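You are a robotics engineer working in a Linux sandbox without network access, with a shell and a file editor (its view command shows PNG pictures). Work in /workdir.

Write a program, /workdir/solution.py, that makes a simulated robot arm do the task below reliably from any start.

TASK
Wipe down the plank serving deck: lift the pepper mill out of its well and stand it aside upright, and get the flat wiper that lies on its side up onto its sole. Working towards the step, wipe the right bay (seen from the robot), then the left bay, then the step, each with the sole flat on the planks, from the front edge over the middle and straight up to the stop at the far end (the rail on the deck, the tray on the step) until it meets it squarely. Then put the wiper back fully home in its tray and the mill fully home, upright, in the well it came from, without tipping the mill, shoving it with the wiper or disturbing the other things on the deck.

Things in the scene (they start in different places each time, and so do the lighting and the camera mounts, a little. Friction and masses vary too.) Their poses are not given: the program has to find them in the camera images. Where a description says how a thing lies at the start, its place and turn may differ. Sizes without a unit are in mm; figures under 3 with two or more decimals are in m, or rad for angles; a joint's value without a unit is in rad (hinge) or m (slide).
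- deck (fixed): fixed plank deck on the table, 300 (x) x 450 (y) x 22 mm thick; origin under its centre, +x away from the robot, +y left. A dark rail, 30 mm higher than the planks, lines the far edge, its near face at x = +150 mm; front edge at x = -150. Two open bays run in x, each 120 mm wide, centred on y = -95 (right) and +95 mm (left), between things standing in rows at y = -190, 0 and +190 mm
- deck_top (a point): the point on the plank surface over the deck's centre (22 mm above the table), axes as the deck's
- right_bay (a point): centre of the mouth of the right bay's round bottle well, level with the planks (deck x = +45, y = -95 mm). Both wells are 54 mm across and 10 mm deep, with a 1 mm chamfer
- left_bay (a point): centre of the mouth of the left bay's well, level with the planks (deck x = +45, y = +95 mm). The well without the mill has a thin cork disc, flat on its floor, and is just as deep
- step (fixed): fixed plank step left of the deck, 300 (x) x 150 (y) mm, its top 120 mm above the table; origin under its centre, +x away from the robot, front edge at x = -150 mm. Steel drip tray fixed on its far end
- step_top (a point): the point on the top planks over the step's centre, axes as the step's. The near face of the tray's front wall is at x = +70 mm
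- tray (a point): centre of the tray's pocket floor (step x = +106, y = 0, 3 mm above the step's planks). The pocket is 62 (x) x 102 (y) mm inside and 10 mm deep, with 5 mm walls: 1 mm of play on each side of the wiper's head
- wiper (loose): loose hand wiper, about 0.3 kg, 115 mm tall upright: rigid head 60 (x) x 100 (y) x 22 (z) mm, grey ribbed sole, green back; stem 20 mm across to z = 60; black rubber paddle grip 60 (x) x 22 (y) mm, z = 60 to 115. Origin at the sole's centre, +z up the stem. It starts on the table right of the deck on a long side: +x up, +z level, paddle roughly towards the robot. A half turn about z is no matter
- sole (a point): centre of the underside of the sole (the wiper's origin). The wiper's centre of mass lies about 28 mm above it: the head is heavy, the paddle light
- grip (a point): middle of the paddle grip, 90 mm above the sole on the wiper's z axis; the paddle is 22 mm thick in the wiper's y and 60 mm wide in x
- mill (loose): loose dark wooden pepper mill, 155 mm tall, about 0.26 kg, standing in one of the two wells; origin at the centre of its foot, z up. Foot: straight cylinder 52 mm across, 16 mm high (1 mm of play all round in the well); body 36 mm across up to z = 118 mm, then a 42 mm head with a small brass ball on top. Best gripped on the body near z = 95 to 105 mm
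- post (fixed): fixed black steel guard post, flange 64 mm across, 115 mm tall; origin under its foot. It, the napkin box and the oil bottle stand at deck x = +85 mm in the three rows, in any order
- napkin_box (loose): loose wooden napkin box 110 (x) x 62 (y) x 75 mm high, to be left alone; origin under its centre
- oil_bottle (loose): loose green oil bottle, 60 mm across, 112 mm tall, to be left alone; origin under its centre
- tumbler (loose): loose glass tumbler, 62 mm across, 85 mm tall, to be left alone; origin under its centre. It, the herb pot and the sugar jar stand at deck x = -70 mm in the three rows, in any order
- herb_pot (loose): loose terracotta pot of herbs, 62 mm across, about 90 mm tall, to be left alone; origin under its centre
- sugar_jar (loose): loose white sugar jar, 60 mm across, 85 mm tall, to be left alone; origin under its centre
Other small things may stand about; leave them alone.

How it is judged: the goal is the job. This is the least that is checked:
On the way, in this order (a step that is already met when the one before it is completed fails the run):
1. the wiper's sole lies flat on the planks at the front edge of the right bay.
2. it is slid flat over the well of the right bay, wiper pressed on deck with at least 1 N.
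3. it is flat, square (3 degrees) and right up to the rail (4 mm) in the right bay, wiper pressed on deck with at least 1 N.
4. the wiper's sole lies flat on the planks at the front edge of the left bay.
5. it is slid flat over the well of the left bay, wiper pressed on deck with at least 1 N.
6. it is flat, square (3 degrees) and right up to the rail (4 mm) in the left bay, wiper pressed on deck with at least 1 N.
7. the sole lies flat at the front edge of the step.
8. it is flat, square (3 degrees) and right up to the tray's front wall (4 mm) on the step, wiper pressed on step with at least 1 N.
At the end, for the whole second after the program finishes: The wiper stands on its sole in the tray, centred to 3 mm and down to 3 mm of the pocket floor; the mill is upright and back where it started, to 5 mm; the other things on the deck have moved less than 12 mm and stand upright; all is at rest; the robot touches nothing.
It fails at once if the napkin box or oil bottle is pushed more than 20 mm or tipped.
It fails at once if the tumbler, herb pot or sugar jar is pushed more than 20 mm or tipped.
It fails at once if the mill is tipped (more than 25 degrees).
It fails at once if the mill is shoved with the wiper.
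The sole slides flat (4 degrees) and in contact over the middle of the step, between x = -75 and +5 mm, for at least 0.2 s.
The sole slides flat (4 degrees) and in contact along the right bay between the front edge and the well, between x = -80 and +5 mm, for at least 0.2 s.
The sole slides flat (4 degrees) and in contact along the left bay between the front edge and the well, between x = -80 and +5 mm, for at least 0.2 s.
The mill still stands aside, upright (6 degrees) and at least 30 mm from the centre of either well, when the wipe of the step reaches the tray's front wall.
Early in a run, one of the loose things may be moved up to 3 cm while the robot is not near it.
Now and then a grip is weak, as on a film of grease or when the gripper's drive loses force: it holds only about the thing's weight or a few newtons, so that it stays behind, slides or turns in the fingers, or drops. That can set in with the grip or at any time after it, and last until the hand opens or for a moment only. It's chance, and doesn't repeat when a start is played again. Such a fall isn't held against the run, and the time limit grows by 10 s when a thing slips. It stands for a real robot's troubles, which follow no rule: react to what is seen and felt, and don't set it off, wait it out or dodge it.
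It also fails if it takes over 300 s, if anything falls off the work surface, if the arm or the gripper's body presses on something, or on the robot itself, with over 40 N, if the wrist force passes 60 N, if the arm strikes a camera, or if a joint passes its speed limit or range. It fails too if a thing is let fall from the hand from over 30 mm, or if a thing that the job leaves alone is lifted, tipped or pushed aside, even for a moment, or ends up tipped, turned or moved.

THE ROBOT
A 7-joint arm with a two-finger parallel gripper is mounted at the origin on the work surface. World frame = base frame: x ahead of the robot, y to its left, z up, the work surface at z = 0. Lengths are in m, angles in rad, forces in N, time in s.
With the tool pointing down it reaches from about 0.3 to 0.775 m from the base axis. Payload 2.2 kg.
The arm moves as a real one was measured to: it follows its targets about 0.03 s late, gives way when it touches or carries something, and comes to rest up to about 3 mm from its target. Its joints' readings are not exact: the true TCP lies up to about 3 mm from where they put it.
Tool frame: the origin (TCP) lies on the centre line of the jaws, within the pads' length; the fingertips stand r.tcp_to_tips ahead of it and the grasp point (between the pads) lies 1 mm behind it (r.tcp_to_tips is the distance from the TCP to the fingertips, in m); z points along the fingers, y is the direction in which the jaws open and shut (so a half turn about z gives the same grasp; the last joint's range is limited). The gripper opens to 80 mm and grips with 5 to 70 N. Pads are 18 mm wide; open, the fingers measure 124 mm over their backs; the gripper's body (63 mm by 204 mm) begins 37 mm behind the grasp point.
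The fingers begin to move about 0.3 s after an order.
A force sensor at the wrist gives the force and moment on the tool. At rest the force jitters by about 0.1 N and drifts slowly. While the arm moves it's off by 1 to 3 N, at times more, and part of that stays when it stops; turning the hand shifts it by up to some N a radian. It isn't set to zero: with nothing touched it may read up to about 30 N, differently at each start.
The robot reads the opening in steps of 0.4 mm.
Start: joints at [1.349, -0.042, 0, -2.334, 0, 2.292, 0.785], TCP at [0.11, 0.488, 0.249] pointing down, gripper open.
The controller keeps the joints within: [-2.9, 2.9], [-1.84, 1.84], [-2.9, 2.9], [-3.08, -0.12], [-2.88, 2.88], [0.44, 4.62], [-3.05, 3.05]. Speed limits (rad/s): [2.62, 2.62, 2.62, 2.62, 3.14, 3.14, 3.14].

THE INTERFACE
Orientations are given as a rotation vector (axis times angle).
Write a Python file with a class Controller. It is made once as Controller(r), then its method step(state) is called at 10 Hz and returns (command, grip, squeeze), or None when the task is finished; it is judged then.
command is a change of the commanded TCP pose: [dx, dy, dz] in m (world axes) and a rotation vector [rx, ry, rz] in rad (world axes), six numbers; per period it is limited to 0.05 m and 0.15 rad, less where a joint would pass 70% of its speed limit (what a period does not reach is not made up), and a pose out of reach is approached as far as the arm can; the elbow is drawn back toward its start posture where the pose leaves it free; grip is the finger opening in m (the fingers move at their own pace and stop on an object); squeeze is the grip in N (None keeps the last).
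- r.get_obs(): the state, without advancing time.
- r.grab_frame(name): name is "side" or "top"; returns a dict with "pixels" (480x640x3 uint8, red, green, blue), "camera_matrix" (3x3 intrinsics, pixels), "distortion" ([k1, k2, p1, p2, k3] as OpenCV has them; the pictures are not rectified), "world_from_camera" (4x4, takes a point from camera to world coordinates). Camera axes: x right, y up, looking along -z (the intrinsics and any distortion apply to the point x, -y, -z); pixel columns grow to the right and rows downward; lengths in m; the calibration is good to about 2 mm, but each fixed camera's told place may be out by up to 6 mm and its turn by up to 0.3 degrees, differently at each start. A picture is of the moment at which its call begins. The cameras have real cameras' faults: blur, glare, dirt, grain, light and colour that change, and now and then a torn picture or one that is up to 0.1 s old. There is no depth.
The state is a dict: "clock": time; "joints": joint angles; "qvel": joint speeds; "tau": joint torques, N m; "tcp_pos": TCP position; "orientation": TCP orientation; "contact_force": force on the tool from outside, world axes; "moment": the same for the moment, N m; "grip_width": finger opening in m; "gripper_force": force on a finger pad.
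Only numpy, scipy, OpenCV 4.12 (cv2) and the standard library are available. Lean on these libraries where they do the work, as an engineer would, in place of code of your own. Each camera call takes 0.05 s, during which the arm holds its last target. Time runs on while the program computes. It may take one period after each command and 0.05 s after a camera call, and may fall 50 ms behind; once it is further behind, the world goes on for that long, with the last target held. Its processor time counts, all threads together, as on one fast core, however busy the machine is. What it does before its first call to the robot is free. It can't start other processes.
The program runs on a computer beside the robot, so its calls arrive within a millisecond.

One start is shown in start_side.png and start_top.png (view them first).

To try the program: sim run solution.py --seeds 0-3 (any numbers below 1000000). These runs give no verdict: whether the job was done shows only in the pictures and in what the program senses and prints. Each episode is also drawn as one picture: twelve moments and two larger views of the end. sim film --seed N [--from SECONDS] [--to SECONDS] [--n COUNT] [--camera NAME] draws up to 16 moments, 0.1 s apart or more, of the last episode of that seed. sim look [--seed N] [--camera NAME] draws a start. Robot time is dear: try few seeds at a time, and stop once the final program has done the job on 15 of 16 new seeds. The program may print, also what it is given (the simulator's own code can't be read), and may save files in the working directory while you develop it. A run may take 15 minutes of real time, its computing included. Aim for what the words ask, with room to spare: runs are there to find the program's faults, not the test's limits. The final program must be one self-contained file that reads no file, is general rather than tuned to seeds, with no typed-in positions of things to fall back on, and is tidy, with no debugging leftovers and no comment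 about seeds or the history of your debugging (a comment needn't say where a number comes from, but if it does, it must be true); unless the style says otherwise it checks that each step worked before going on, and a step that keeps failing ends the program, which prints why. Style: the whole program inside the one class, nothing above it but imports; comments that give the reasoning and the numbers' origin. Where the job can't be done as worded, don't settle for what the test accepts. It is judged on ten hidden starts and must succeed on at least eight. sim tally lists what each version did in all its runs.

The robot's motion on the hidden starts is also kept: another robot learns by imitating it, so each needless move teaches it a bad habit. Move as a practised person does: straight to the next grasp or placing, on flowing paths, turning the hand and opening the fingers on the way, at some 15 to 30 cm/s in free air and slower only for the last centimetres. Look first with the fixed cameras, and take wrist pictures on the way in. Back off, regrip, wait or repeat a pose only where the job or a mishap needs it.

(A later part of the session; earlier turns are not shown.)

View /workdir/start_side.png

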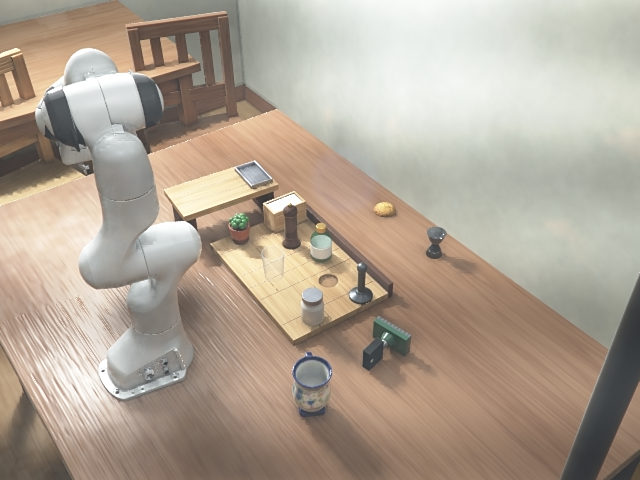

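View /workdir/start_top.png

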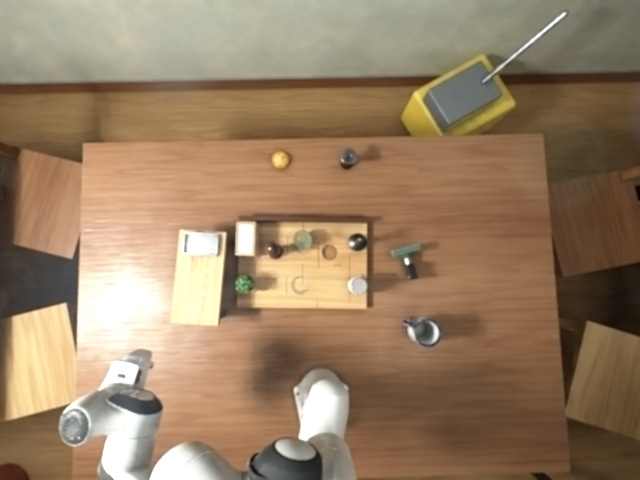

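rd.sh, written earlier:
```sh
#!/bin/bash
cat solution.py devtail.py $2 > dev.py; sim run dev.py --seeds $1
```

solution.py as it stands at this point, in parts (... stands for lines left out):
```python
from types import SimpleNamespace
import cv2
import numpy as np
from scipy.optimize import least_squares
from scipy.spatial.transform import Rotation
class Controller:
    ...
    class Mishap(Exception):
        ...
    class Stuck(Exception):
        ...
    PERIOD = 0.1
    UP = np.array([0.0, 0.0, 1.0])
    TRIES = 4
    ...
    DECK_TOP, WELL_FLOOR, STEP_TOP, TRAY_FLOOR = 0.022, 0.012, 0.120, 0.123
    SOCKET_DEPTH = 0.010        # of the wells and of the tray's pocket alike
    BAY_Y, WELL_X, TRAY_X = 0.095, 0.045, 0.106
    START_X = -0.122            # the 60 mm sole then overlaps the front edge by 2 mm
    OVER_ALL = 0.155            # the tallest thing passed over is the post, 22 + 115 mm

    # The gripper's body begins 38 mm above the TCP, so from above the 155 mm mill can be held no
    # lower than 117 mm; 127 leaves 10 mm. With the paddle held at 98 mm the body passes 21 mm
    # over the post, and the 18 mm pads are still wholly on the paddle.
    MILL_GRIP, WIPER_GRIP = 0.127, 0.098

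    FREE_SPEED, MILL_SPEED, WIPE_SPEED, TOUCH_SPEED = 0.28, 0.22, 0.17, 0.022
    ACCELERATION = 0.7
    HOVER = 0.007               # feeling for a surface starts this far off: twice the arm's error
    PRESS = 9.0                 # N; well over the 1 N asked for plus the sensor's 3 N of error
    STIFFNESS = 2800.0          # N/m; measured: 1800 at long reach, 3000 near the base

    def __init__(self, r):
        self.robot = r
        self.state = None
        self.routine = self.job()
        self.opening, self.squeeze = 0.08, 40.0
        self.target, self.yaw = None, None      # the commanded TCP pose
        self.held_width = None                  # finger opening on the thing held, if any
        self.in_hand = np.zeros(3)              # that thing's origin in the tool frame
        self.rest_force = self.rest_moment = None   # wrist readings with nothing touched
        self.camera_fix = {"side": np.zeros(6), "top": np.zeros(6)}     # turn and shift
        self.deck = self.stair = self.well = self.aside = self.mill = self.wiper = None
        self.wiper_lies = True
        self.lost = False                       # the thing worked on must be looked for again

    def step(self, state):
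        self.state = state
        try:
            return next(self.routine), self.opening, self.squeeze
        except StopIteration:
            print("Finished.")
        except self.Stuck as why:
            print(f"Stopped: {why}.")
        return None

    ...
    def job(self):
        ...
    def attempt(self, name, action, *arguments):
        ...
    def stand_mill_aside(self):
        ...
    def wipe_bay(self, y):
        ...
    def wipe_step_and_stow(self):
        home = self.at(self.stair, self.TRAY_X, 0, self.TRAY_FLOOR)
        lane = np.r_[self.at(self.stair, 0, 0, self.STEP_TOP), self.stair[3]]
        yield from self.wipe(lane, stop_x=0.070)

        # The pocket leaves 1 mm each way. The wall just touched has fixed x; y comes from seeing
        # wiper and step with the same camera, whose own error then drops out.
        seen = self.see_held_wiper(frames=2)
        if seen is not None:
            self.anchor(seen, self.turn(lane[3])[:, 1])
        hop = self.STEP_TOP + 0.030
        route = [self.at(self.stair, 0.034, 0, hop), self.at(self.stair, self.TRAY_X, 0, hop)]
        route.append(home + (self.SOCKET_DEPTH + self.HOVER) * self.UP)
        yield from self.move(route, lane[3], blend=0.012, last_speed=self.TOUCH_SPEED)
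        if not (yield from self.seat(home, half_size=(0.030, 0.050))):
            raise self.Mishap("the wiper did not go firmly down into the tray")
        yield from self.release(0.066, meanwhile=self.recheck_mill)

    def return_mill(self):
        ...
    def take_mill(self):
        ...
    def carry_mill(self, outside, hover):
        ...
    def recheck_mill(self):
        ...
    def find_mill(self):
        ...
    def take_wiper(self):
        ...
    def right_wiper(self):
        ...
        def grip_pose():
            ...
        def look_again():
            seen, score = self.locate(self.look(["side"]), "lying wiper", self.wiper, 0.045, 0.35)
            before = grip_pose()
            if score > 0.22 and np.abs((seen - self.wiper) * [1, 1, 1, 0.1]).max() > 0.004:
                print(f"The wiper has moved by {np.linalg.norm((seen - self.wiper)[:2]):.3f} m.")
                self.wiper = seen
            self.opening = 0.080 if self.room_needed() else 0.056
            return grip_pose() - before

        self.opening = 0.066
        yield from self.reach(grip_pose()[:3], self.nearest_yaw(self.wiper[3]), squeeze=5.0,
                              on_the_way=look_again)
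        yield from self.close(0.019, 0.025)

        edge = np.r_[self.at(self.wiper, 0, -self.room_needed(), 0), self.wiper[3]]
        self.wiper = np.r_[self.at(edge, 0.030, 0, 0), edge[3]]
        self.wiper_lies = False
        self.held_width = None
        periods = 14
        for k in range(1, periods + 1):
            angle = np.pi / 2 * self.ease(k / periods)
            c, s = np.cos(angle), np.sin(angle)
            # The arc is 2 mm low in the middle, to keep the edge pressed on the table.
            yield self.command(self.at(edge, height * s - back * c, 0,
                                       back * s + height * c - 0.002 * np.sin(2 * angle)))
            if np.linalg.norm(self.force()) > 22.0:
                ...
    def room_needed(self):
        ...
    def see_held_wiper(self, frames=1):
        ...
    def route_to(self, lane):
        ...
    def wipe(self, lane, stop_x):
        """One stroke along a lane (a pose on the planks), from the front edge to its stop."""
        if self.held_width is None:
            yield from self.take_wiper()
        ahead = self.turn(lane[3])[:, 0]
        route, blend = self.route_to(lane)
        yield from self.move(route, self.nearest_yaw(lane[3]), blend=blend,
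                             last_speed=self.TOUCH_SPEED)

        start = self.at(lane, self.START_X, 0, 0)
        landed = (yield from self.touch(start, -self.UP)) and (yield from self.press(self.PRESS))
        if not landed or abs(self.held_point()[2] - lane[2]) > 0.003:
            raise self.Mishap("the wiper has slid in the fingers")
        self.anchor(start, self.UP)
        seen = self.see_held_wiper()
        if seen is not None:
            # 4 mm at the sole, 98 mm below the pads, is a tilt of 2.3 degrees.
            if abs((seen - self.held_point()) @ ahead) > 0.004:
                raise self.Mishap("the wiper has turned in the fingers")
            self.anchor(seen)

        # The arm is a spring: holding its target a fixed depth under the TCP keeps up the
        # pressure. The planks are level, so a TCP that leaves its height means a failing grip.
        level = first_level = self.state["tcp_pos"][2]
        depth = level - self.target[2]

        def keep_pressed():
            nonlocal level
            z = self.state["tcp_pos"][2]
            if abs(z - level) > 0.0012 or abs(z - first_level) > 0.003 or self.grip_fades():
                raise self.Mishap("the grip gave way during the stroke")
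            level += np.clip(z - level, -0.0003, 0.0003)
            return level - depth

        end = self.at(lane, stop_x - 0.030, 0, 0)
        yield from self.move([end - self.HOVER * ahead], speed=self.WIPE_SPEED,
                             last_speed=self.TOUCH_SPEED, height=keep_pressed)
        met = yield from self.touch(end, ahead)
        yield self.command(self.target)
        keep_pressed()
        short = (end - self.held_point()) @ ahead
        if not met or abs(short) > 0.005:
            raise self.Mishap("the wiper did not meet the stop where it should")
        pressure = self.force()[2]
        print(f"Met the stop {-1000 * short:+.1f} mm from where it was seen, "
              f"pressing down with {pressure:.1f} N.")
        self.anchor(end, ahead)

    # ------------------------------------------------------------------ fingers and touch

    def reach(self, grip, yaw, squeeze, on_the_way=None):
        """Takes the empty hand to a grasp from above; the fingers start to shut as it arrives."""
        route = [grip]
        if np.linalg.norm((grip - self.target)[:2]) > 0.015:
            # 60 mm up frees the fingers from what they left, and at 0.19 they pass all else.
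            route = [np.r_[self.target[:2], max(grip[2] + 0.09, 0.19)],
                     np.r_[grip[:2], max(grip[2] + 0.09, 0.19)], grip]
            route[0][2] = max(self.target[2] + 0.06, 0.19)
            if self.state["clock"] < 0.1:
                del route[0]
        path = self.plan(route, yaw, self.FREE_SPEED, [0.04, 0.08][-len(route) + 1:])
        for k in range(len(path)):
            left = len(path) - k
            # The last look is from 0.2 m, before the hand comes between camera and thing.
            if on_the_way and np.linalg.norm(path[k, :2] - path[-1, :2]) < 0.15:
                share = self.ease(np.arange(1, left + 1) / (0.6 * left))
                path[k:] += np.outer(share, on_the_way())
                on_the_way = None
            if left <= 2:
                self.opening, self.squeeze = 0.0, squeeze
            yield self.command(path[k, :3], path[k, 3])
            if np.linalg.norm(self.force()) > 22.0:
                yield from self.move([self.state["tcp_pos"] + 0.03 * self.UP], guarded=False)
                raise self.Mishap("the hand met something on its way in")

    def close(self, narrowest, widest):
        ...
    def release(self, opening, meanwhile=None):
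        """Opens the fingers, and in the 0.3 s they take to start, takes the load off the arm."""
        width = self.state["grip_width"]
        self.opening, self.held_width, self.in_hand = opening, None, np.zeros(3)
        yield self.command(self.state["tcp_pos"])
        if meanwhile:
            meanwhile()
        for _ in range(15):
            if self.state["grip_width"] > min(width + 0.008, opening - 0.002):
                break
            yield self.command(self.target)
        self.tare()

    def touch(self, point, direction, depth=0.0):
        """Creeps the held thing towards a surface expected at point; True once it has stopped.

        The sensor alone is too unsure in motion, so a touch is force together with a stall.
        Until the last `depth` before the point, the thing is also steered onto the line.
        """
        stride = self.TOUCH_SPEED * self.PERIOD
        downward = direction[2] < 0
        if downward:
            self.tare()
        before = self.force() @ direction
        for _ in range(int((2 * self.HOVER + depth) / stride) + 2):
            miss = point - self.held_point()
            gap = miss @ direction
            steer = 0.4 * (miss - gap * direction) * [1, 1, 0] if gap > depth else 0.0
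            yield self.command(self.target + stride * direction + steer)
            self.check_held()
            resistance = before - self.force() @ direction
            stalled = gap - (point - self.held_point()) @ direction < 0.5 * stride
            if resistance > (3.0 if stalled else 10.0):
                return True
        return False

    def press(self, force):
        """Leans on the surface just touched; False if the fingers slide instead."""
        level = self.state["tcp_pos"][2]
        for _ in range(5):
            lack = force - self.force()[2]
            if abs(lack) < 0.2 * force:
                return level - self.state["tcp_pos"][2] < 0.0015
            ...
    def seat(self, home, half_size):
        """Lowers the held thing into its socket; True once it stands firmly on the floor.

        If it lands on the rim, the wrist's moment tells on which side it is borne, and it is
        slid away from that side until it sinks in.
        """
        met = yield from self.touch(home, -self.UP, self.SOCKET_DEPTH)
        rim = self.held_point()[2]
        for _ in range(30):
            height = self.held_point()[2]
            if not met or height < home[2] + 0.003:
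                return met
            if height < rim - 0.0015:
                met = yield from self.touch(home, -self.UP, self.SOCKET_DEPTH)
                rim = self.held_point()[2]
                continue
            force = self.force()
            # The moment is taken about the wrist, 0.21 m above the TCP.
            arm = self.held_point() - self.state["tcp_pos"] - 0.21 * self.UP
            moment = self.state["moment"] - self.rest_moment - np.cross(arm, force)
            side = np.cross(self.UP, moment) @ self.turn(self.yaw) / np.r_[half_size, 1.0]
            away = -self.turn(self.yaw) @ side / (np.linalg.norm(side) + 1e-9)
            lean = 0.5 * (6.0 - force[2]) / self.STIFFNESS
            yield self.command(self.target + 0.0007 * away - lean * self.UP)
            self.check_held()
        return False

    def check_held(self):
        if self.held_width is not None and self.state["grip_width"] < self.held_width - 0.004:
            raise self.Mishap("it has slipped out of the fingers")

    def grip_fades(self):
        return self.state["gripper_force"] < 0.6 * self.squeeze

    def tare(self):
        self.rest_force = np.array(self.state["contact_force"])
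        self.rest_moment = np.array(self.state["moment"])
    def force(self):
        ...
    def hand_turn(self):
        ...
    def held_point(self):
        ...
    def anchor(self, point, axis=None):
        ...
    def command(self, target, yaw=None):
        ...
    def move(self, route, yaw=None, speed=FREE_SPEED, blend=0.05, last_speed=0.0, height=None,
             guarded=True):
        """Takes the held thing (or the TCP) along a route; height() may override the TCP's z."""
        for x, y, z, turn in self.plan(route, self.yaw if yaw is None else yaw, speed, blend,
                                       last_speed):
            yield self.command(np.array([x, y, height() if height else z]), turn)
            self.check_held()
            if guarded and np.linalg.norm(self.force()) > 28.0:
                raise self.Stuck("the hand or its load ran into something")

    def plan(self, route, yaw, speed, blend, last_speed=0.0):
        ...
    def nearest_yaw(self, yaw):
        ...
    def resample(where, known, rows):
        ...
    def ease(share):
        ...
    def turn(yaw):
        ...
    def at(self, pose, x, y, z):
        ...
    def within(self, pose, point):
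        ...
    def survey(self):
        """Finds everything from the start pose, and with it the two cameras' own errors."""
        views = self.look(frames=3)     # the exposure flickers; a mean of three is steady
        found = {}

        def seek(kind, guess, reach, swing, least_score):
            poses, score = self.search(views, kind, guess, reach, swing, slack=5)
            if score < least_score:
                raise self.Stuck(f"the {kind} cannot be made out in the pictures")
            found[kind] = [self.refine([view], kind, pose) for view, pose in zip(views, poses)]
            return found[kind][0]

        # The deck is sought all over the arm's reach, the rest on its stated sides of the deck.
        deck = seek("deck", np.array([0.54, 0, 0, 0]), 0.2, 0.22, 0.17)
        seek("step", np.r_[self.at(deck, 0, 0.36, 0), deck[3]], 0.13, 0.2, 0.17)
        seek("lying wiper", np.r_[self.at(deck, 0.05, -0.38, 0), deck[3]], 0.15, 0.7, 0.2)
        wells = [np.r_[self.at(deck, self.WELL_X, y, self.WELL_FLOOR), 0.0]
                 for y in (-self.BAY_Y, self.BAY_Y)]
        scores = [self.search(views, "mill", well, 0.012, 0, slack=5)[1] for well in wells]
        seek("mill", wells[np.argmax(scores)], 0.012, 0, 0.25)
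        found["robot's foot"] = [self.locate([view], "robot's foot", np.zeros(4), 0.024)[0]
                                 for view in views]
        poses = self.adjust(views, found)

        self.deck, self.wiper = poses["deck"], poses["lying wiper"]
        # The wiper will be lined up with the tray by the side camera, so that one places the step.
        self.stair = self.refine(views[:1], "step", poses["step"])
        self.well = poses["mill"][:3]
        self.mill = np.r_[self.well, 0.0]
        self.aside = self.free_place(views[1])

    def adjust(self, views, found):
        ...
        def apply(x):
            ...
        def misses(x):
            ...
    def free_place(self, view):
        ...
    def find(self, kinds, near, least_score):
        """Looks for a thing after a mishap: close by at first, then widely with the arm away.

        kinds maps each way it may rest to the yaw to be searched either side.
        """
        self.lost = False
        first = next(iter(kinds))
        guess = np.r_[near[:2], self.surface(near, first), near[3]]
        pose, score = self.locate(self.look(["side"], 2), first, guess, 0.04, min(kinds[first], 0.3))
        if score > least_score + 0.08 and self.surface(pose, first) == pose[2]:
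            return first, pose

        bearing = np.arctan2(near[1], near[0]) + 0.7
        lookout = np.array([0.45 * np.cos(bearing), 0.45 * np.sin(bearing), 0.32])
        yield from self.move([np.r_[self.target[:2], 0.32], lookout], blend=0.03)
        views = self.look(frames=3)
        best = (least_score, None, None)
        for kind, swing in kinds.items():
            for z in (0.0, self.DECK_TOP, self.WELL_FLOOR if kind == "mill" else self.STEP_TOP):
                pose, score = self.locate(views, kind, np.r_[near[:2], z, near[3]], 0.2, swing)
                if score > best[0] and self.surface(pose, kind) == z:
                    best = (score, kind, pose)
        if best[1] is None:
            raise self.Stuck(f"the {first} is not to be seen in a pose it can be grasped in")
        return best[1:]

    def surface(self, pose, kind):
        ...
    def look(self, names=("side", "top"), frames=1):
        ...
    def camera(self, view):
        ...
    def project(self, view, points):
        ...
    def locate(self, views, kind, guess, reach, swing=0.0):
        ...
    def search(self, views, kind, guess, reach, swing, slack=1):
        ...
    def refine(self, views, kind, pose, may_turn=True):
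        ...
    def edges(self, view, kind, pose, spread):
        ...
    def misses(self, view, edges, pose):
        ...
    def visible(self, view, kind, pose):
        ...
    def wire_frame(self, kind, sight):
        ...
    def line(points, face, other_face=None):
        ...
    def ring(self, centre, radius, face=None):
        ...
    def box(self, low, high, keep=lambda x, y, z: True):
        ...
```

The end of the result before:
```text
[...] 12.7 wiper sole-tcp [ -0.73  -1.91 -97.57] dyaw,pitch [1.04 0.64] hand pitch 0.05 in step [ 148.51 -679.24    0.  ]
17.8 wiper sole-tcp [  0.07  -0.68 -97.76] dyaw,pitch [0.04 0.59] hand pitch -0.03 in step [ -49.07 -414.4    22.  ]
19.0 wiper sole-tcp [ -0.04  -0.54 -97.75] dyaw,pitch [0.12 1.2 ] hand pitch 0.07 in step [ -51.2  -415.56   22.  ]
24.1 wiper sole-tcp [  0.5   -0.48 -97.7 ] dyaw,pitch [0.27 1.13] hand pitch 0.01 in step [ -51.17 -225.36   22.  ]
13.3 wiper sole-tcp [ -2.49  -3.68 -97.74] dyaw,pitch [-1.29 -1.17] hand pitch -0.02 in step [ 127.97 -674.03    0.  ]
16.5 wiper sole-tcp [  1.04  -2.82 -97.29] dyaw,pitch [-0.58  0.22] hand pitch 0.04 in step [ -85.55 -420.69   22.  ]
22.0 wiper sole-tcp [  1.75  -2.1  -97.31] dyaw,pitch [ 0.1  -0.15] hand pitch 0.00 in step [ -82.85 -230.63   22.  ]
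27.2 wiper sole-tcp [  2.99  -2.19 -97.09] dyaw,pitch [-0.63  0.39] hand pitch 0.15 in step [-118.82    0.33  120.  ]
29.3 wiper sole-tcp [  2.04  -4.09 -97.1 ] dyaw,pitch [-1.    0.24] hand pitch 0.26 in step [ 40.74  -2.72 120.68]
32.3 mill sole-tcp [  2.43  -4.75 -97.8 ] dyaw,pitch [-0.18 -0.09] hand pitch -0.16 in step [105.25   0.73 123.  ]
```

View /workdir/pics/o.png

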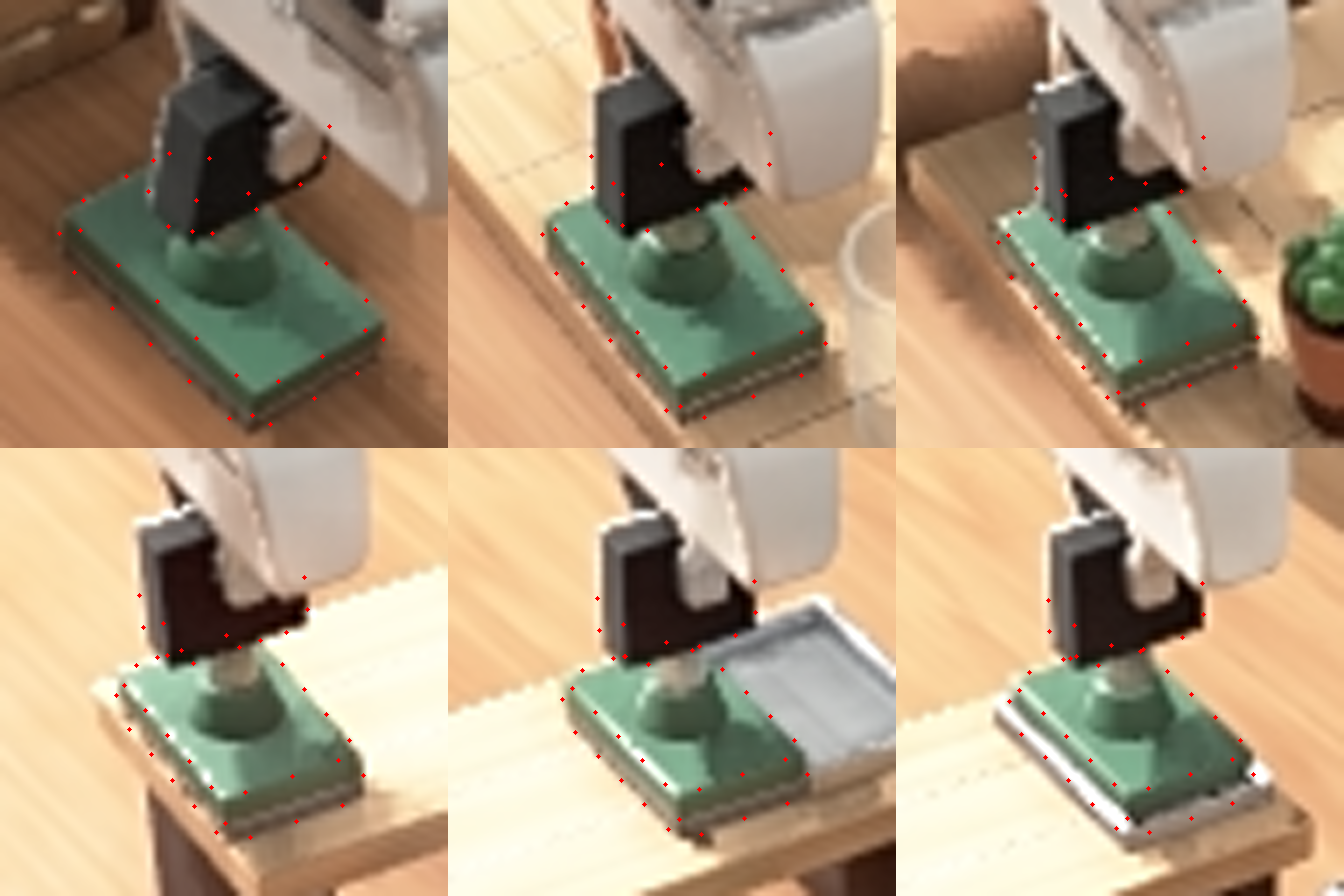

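```bash
cd /workdir; python3 - <<'E'
s=open('solution.py').read()
def rep(a,b,n=1):
    global s
    assert s.count(a)>=1,a
    s=s.replace(a,b)
def between(a,b,new):
    global s
    i=s.index(a); j=s.index(b,i); s=s[:i]+new+s[j:]
between("    PRESS = 9.0","\n    def __init__","""    # The arm is a spring of 2 to 3 N/mm, so a target 3 mm inside the planks presses with about
    # 9 N: well over the 1 N asked for, and little for the grip to bear.
    PRESS_DEPTH = 0.003
""")
rep("0.28, 0.22, 0.17, 0.022","0.28, 0.22, 0.16, 0.022")
rep("""        self.camera_fix = {"side": np.zeros(6), "top": np.zeros(6)}     # turn""","""        self.loads = [0.0, 0.0]                 # size of the last two forces felt
        self.camera_fix = {"side": np.zeros(6), "top": np.zeros(6)}     # turn""")
rep("""        self.state = state
        try:""","""        self.state = state
        if self.rest_force is not None:
            self.loads = [self.loads[1], np.linalg.norm(self.force())]
        try:""")
rep("np.linalg.norm(self.force()) > 22.0","self.obstructed()")
rep("guarded and np.linalg.norm(self.force()) > 28.0","guarded and self.obstructed()")
rep("    def grip_fades(self):",'''    def obstructed(self):
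        """A sliding sole gives single spikes of 25 N, so an obstacle must be felt twice running."""
        return min(self.loads) > 20.0

    def grip_fades(self):''')
between("    def touch(self","    def seat(",'''    def touch(self, point, direction, depth=0.0):
        """Creeps the held thing towards a surface expected at point; True once it has stopped.

        Single force readings are unsure, so a touch is a stall with the target pulling ahead,
        confirmed by the force or by a second stall. Until the last `depth` before the point,
        the thing is also steered onto the line through it.
        """
        stride = self.TOUCH_SPEED * self.PERIOD
        if direction[2] < 0:
            self.tare()
        before, stalls = self.force() @ direction, 0
        for k in range(int((2 * self.HOVER + depth) / stride) + 3):
            miss = point - self.held_point()
            gap = miss @ direction
            steer = 0.4 * (miss - gap * direction) * [1, 1, 0] if gap > depth else 0.0
            yield self.command(self.target + stride * direction + steer)
            self.check_held()
            progress = gap - (point - self.held_point()) @ direction
            pull = (self.target - self.state["tcp_pos"]) @ direction
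            stalls = stalls + 1 if k > 0 and progress < 0.4 * stride and pull > 0.0012 else 0
            if stalls > 1 or (stalls and before - self.force() @ direction > 2.5):
                return True
        return False

''')
rep("""            lean = 0.5 * (6.0 - force[2]) / self.STIFFNESS
            yield self.command(self.target + 0.0007 * away - lean * self.UP)""","""            level = self.state["tcp_pos"][2] - 0.002
            yield self.command(np.r_[(self.target + 0.0007 * away)[:2], level])""")
rep("""        landed = (yield from self.touch(start, -self.UP)) and (yield from self.press(self.PRESS))
""","""        landed = yield from self.touch(start, -self.UP)
""")
between("        # The arm is a spring: holding","        end = self.at(lane","""        # The planks are level, so a TCP that leaves its height means a failing grip.
        level = first_level = self.state["tcp_pos"][2]
        pressures = []

        def keep_pressed():
            nonlocal level
            z = self.state["tcp_pos"][2]
            if abs(z - level) > 0.0012 or abs(z - first_level) > 0.003 or self.grip_fades():
                raise self.Mishap("the grip gave way during the stroke")
            pressures.append(self.force()[2])
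            level += np.clip(z - level, -0.0003, 0.0003)
            return level - self.PRESS_DEPTH

""")
between("        pressure = self.force()[2]","    # ------------------------------------------------------------------ fingers","""        if np.mean(pressures) < 2.5:
            raise self.Mishap("the wiper was not pressed on the planks")
        print(f"Wiped with {np.mean(pressures):.1f} N; "
              f"met the stop {-1000 * short:+.1f} mm from where it was seen.")
        # Pushed back by the stop, the sole gives about 1.2 mm, which it regains when lifted.
        self.anchor(end + 0.0012 * ahead, ahead)

""")
rep("self.at(self.stair, 0.034, 0, hop)","self.at(self.stair, 0.032, 0, hop)")
between("        route = [grip]\n","        for k in range(len(path))","""        route, blends = [grip], [0.0]
        if np.linalg.norm((grip - self.target)[:2]) > 0.015:
            # At a height of 0.19 the fingers pass over everything.
            route, blends = [np.r_[grip[:2], max(grip[2] + 0.09, 0.19)], grip], [0.08]
            if self.astride:
                route.insert(0, np.r_[self.target[:2], max(self.target[2] + 0.06, 0.19)])
                blends.insert(0, 0.04)
        path = self.plan(route, yaw, self.FREE_SPEED, blends)
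""")
rep("        self.wiper_lies = True\n","        self.wiper_lies = True\n        self.astride = False                    # the open fingers may be either side of a thing\n")
rep("        self.opening, self.held_width, self.in_hand = opening, None, np.zeros(3)\n","        self.opening, self.held_width, self.in_hand = opening, None, np.zeros(3)\n        self.astride = True\n")
rep("        views = self.look(frames=3)\n        best","        self.astride = False\n        views = self.look(frames=3)\n        best")
open('solution.py','w').write(s)
E
./rd.sh 1-4
```

```text
seed 1: ran (50.87 s, 0.87 s of it while the program computed)
  peaks (forces smoothed over 0.04 s; joint_speed as a share of its limit): {'wrist_N': 10.43, 'joint_speed': 0.38}
  printed:
       . deck [0.48  0.099 0.    0.09 ] step [0.387 0.411 0.    0.077] wiper [ 0.042 -0.358  0.   ] -0.07 well [0.0445 0.093  0.012 ] aside [0.21  0.095 0.   ]
    7.2 s, mill aside: done
       . 9.0 lying wiper 1 score 0.38 d [ 0.1 -0.1  0.  -0.1] hand [0. 0. 0.]
       . 12.8 wiper 1 score 0.33 d [ 2.9 -0.7  0.   0. ] hand [-3.7  1.2 97.6]
       . 15.9 wiper 1 score 0.37 d [1.6 1.4 0.  0. ] hand [-0.7  1.9 97.2]
    Wiped with 9.7 N; met the stop +2.0 mm from where it was seen.
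    18.4 s, right bay: done
       . 21.2 wiper 1 score 0.35 d [1.2 0.4 0.  0. ] hand [ 0.2  0.7 97.2]
    Wiped with 9.4 N; met the stop +1.8 mm from where it was seen.
    23.8 s, left bay: done
       . 26.6 wiper 1 score 0.36 d [ 1.5 -0.5  0.   0. ] hand [ 0.9  0.4 97.1]
    Wiped with 9.9 N; met the stop +1.9 mm from where it was seen.
       . 28.6 wiper 1 score 0.31 d [ 0.2 -1.6  0.   0. ] hand [ 1.6  1.  97.1]
       . seat True 1.4 s [0.7 2.7 0.6] [-1.1 -2.1  6.1]
       . 31.3 mill 2 score 0.47 d [-5.2 -6.6  0.   0. ] hand [0. 0. 0.]
    The mill has moved by 0.008 m.
    31.7 s, step and tray: done
       . seat False 3.5 s [ 5.9 13.4  9.1] [-0.  -1.8  7.9]
    39.6 s, mill home: the mill did not go firmly down into its well
       . 40.1 mill 1 score 0.43 d [-11.6 -23.3   0.    0. ] hand [0. 0. 0.]
       . 42.8 mill 2 score 0.38 d [10.1  9.4  0.   0. ] hand [0. 0. 0.]
       . 42.8 mill 2 score 0.35 d [7.2 5.  0.  0. ] hand [0. 0. 0.]
       . 42.8 mill 2 score 0.38 d [8.1 8.1 0.  0. ] hand [0. 0. 0.]
       . seat True 1.3 s [3.1 1.1 0.4] [-0.3 -0.   5.5]
       . 49.5 mill 1 score 0.48 d [ 0.6 -0.2  0.   0. ] hand [0. 0. 0.]
    49.5 s, mill home: done
    Finished.
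    logs/1799222607667204149.pkl q4min -2.91 q4max -1.50
seed 2: ran (29.39 s, 6.04 s of it while the program computed)
  peaks (forces smoothed over 0.04 s; joint_speed as a share of its limit): {'wrist_N': 9.88, 'joint_speed': 0.41}
  printed:
       . deck [ 0.533  0.024  0.    -0.081] step [ 0.509  0.352  0.    -0.129] wiper [ 0.071 -0.356  0.   ] 0.1 well [ 0.0438 -0.0954  0.012 ] aside [ 0.21  -0.095  0.   ]
    7.9 s, mill aside: done
       . 9.1 lying wiper 1 score 0.46 d [ 0.2  0.5  0.  -0.1] hand [0. 0. 0.]
       . 13.0 wiper 1 score 0.37 d [-1.7 -0.9  0.   0. ] hand [-4.3  1.1 97.5]
       . 16.1 wiper 1 score 0.30 d [1.7 1.  0.  0. ] hand [-6.1  1.9 96.7]
    19.0 s, right bay: the wiper did not meet the stop where it should
       . 19.5 wiper 1 score 0.18 d [-33.3 -32.3   0.   -3.1] hand [0. 0. 0.]
       . 22.6 wiper 2 score 0.21 d [-40.5 -92.2   0.  -91.9] hand [0. 0. 0.]
       . 22.6 wiper 2 score 0.24 d [-9.9 -2.   0.   1.5] hand [0. 0. 0.]
       . 22.6 wiper 2 score 0.20 d [-60.2 -75.4   0.  -89.3] hand [0. 0. 0.]
       . 22.6 lying wiper 2 score 0.16 d [ -31.1 -134.6    0.    92.7] hand [0. 0. 0.]
       . 22.6 lying wiper 2 score 0.15 d [-131.4 -126.8    0.   -34.8] hand [0. 0. 0.]
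       . 22.6 lying wiper 2 score 0.16 d [-154.1 -101.9    0.    93.7] hand [0. 0. 0.]
    Stopped: the wiper is not to be seen in a pose it can be grasped in.
    logs/1799222596856996770.pkl q4min -2.69 q4max -1.34
seed 3: ran (18.77 s, 0.82 s of it while the program computed)
  peaks (forces smoothed over 0.04 s; joint_speed as a share of its limit): {'wrist_N': 14.97, 'joint_speed': 0.43}
  printed:
       . deck [ 0.499 -0.032  0.     0.017] step [ 0.418  0.287  0.    -0.02 ] wiper [ 0.058 -0.348  0.   ] 0.01 well [0.0438 0.0943 0.012 ] aside [0.21  0.095 0.   ]
    7.4 s, mill aside: done
       . 9.2 lying wiper 1 score 0.48 d [ 0.2  0.3  0.  -0.1] hand [0. 0. 0.]
       . 13.1 wiper 1 score 0.37 d [ 0.5 -0.8  0.   0. ] hand [-4.2  1.1 97.7]
       . 16.1 wiper 1 score 0.35 d [1.8 0.2 0.  0. ] hand [-3.7  1.9 97.3]
    Stopped: the hand or its load ran into something.
    logs/1799222583755508297.pkl q4min -2.72 q4max -1.52
seed 4: ran (41.78 s, 0.88 s of it while the program computed)
  peaks (forces smoothed over 0.04 s; joint_speed as a share of its limit): {'wrist_N': 10.43, 'joint_speed': 0.46}
  printed:
       . deck [ 0.547 -0.044  0.    -0.084] step [ 0.524  0.28   0.    -0.12 ] wiper [ 0.069 -0.352  0.   ] -0.0 well [ 0.0441 -0.0954  0.012 ] aside [-0.24  -0.095  0.   ]
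    8.7 s, mill aside: done
       . 9.8 lying wiper 1 score 0.46 d [-0.1  0.3  0.   0.2] hand [0. 0. 0.]
       . 13.6 wiper 1 score 0.30 d [ 0.8 -2.4  0.   0. ] hand [-3.7  1.2 97.4]
       . 16.8 wiper 1 score 0.27 d [ 3.1 -0.2  0.   0. ] hand [-2.8  3.5 96.9]
    Wiped with 10.0 N; met the stop +1.4 mm from where it was seen.
    19.3 s, right bay: done
       . 22.1 wiper 1 score 0.29 d [1.2 1.3 0.  0. ] hand [ 0.2  3.5 96.9]
    Wiped with 9.0 N; met the stop +1.3 mm from where it was seen.
    24.7 s, left bay: done
       . 27.5 wiper 1 score 0.32 d [ 1.7 -0.2  0.   0. ] hand [ 1.1  2.1 96.8]
    Wiped with 9.9 N; met the stop +1.8 mm from where it was seen.
       . 29.5 wiper 1 score 0.42 d [-0.6 -1.6  0.   0. ] hand [ 2.1  2.1 96.7]
       . seat True 1.3 s [-0.1  1.9  0.5] [-1.3 -1.2  5.5]
       . 32.1 mill 2 score 0.50 d [2.7 2.8 0.  0. ] hand [0. 0. 0.]
    32.5 s, step and tray: done
       . seat True 0.9 s [1.  0.5 0. ] [-0.1  0.7  5.4]
       . 40.4 mill 1 score 0.50 d [-0.3 -0.3  0.   0. ] hand [0. 0. 0.]
    40.4 s, mill home: done
    Finished.
    logs/1799222599841088537.pkl q4min -2.97 q4max -1.34
seed 1 drawn, picture: /workdir/pics/film_23_1.png
seed 2 drawn, picture: /workdir/pics/film_23_2.png
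seed 3 drawn, picture: /workdir/pics/film_23_3.png
seed 4 drawn, picture: /workdir/pics/film_23_4.png
4 run
```

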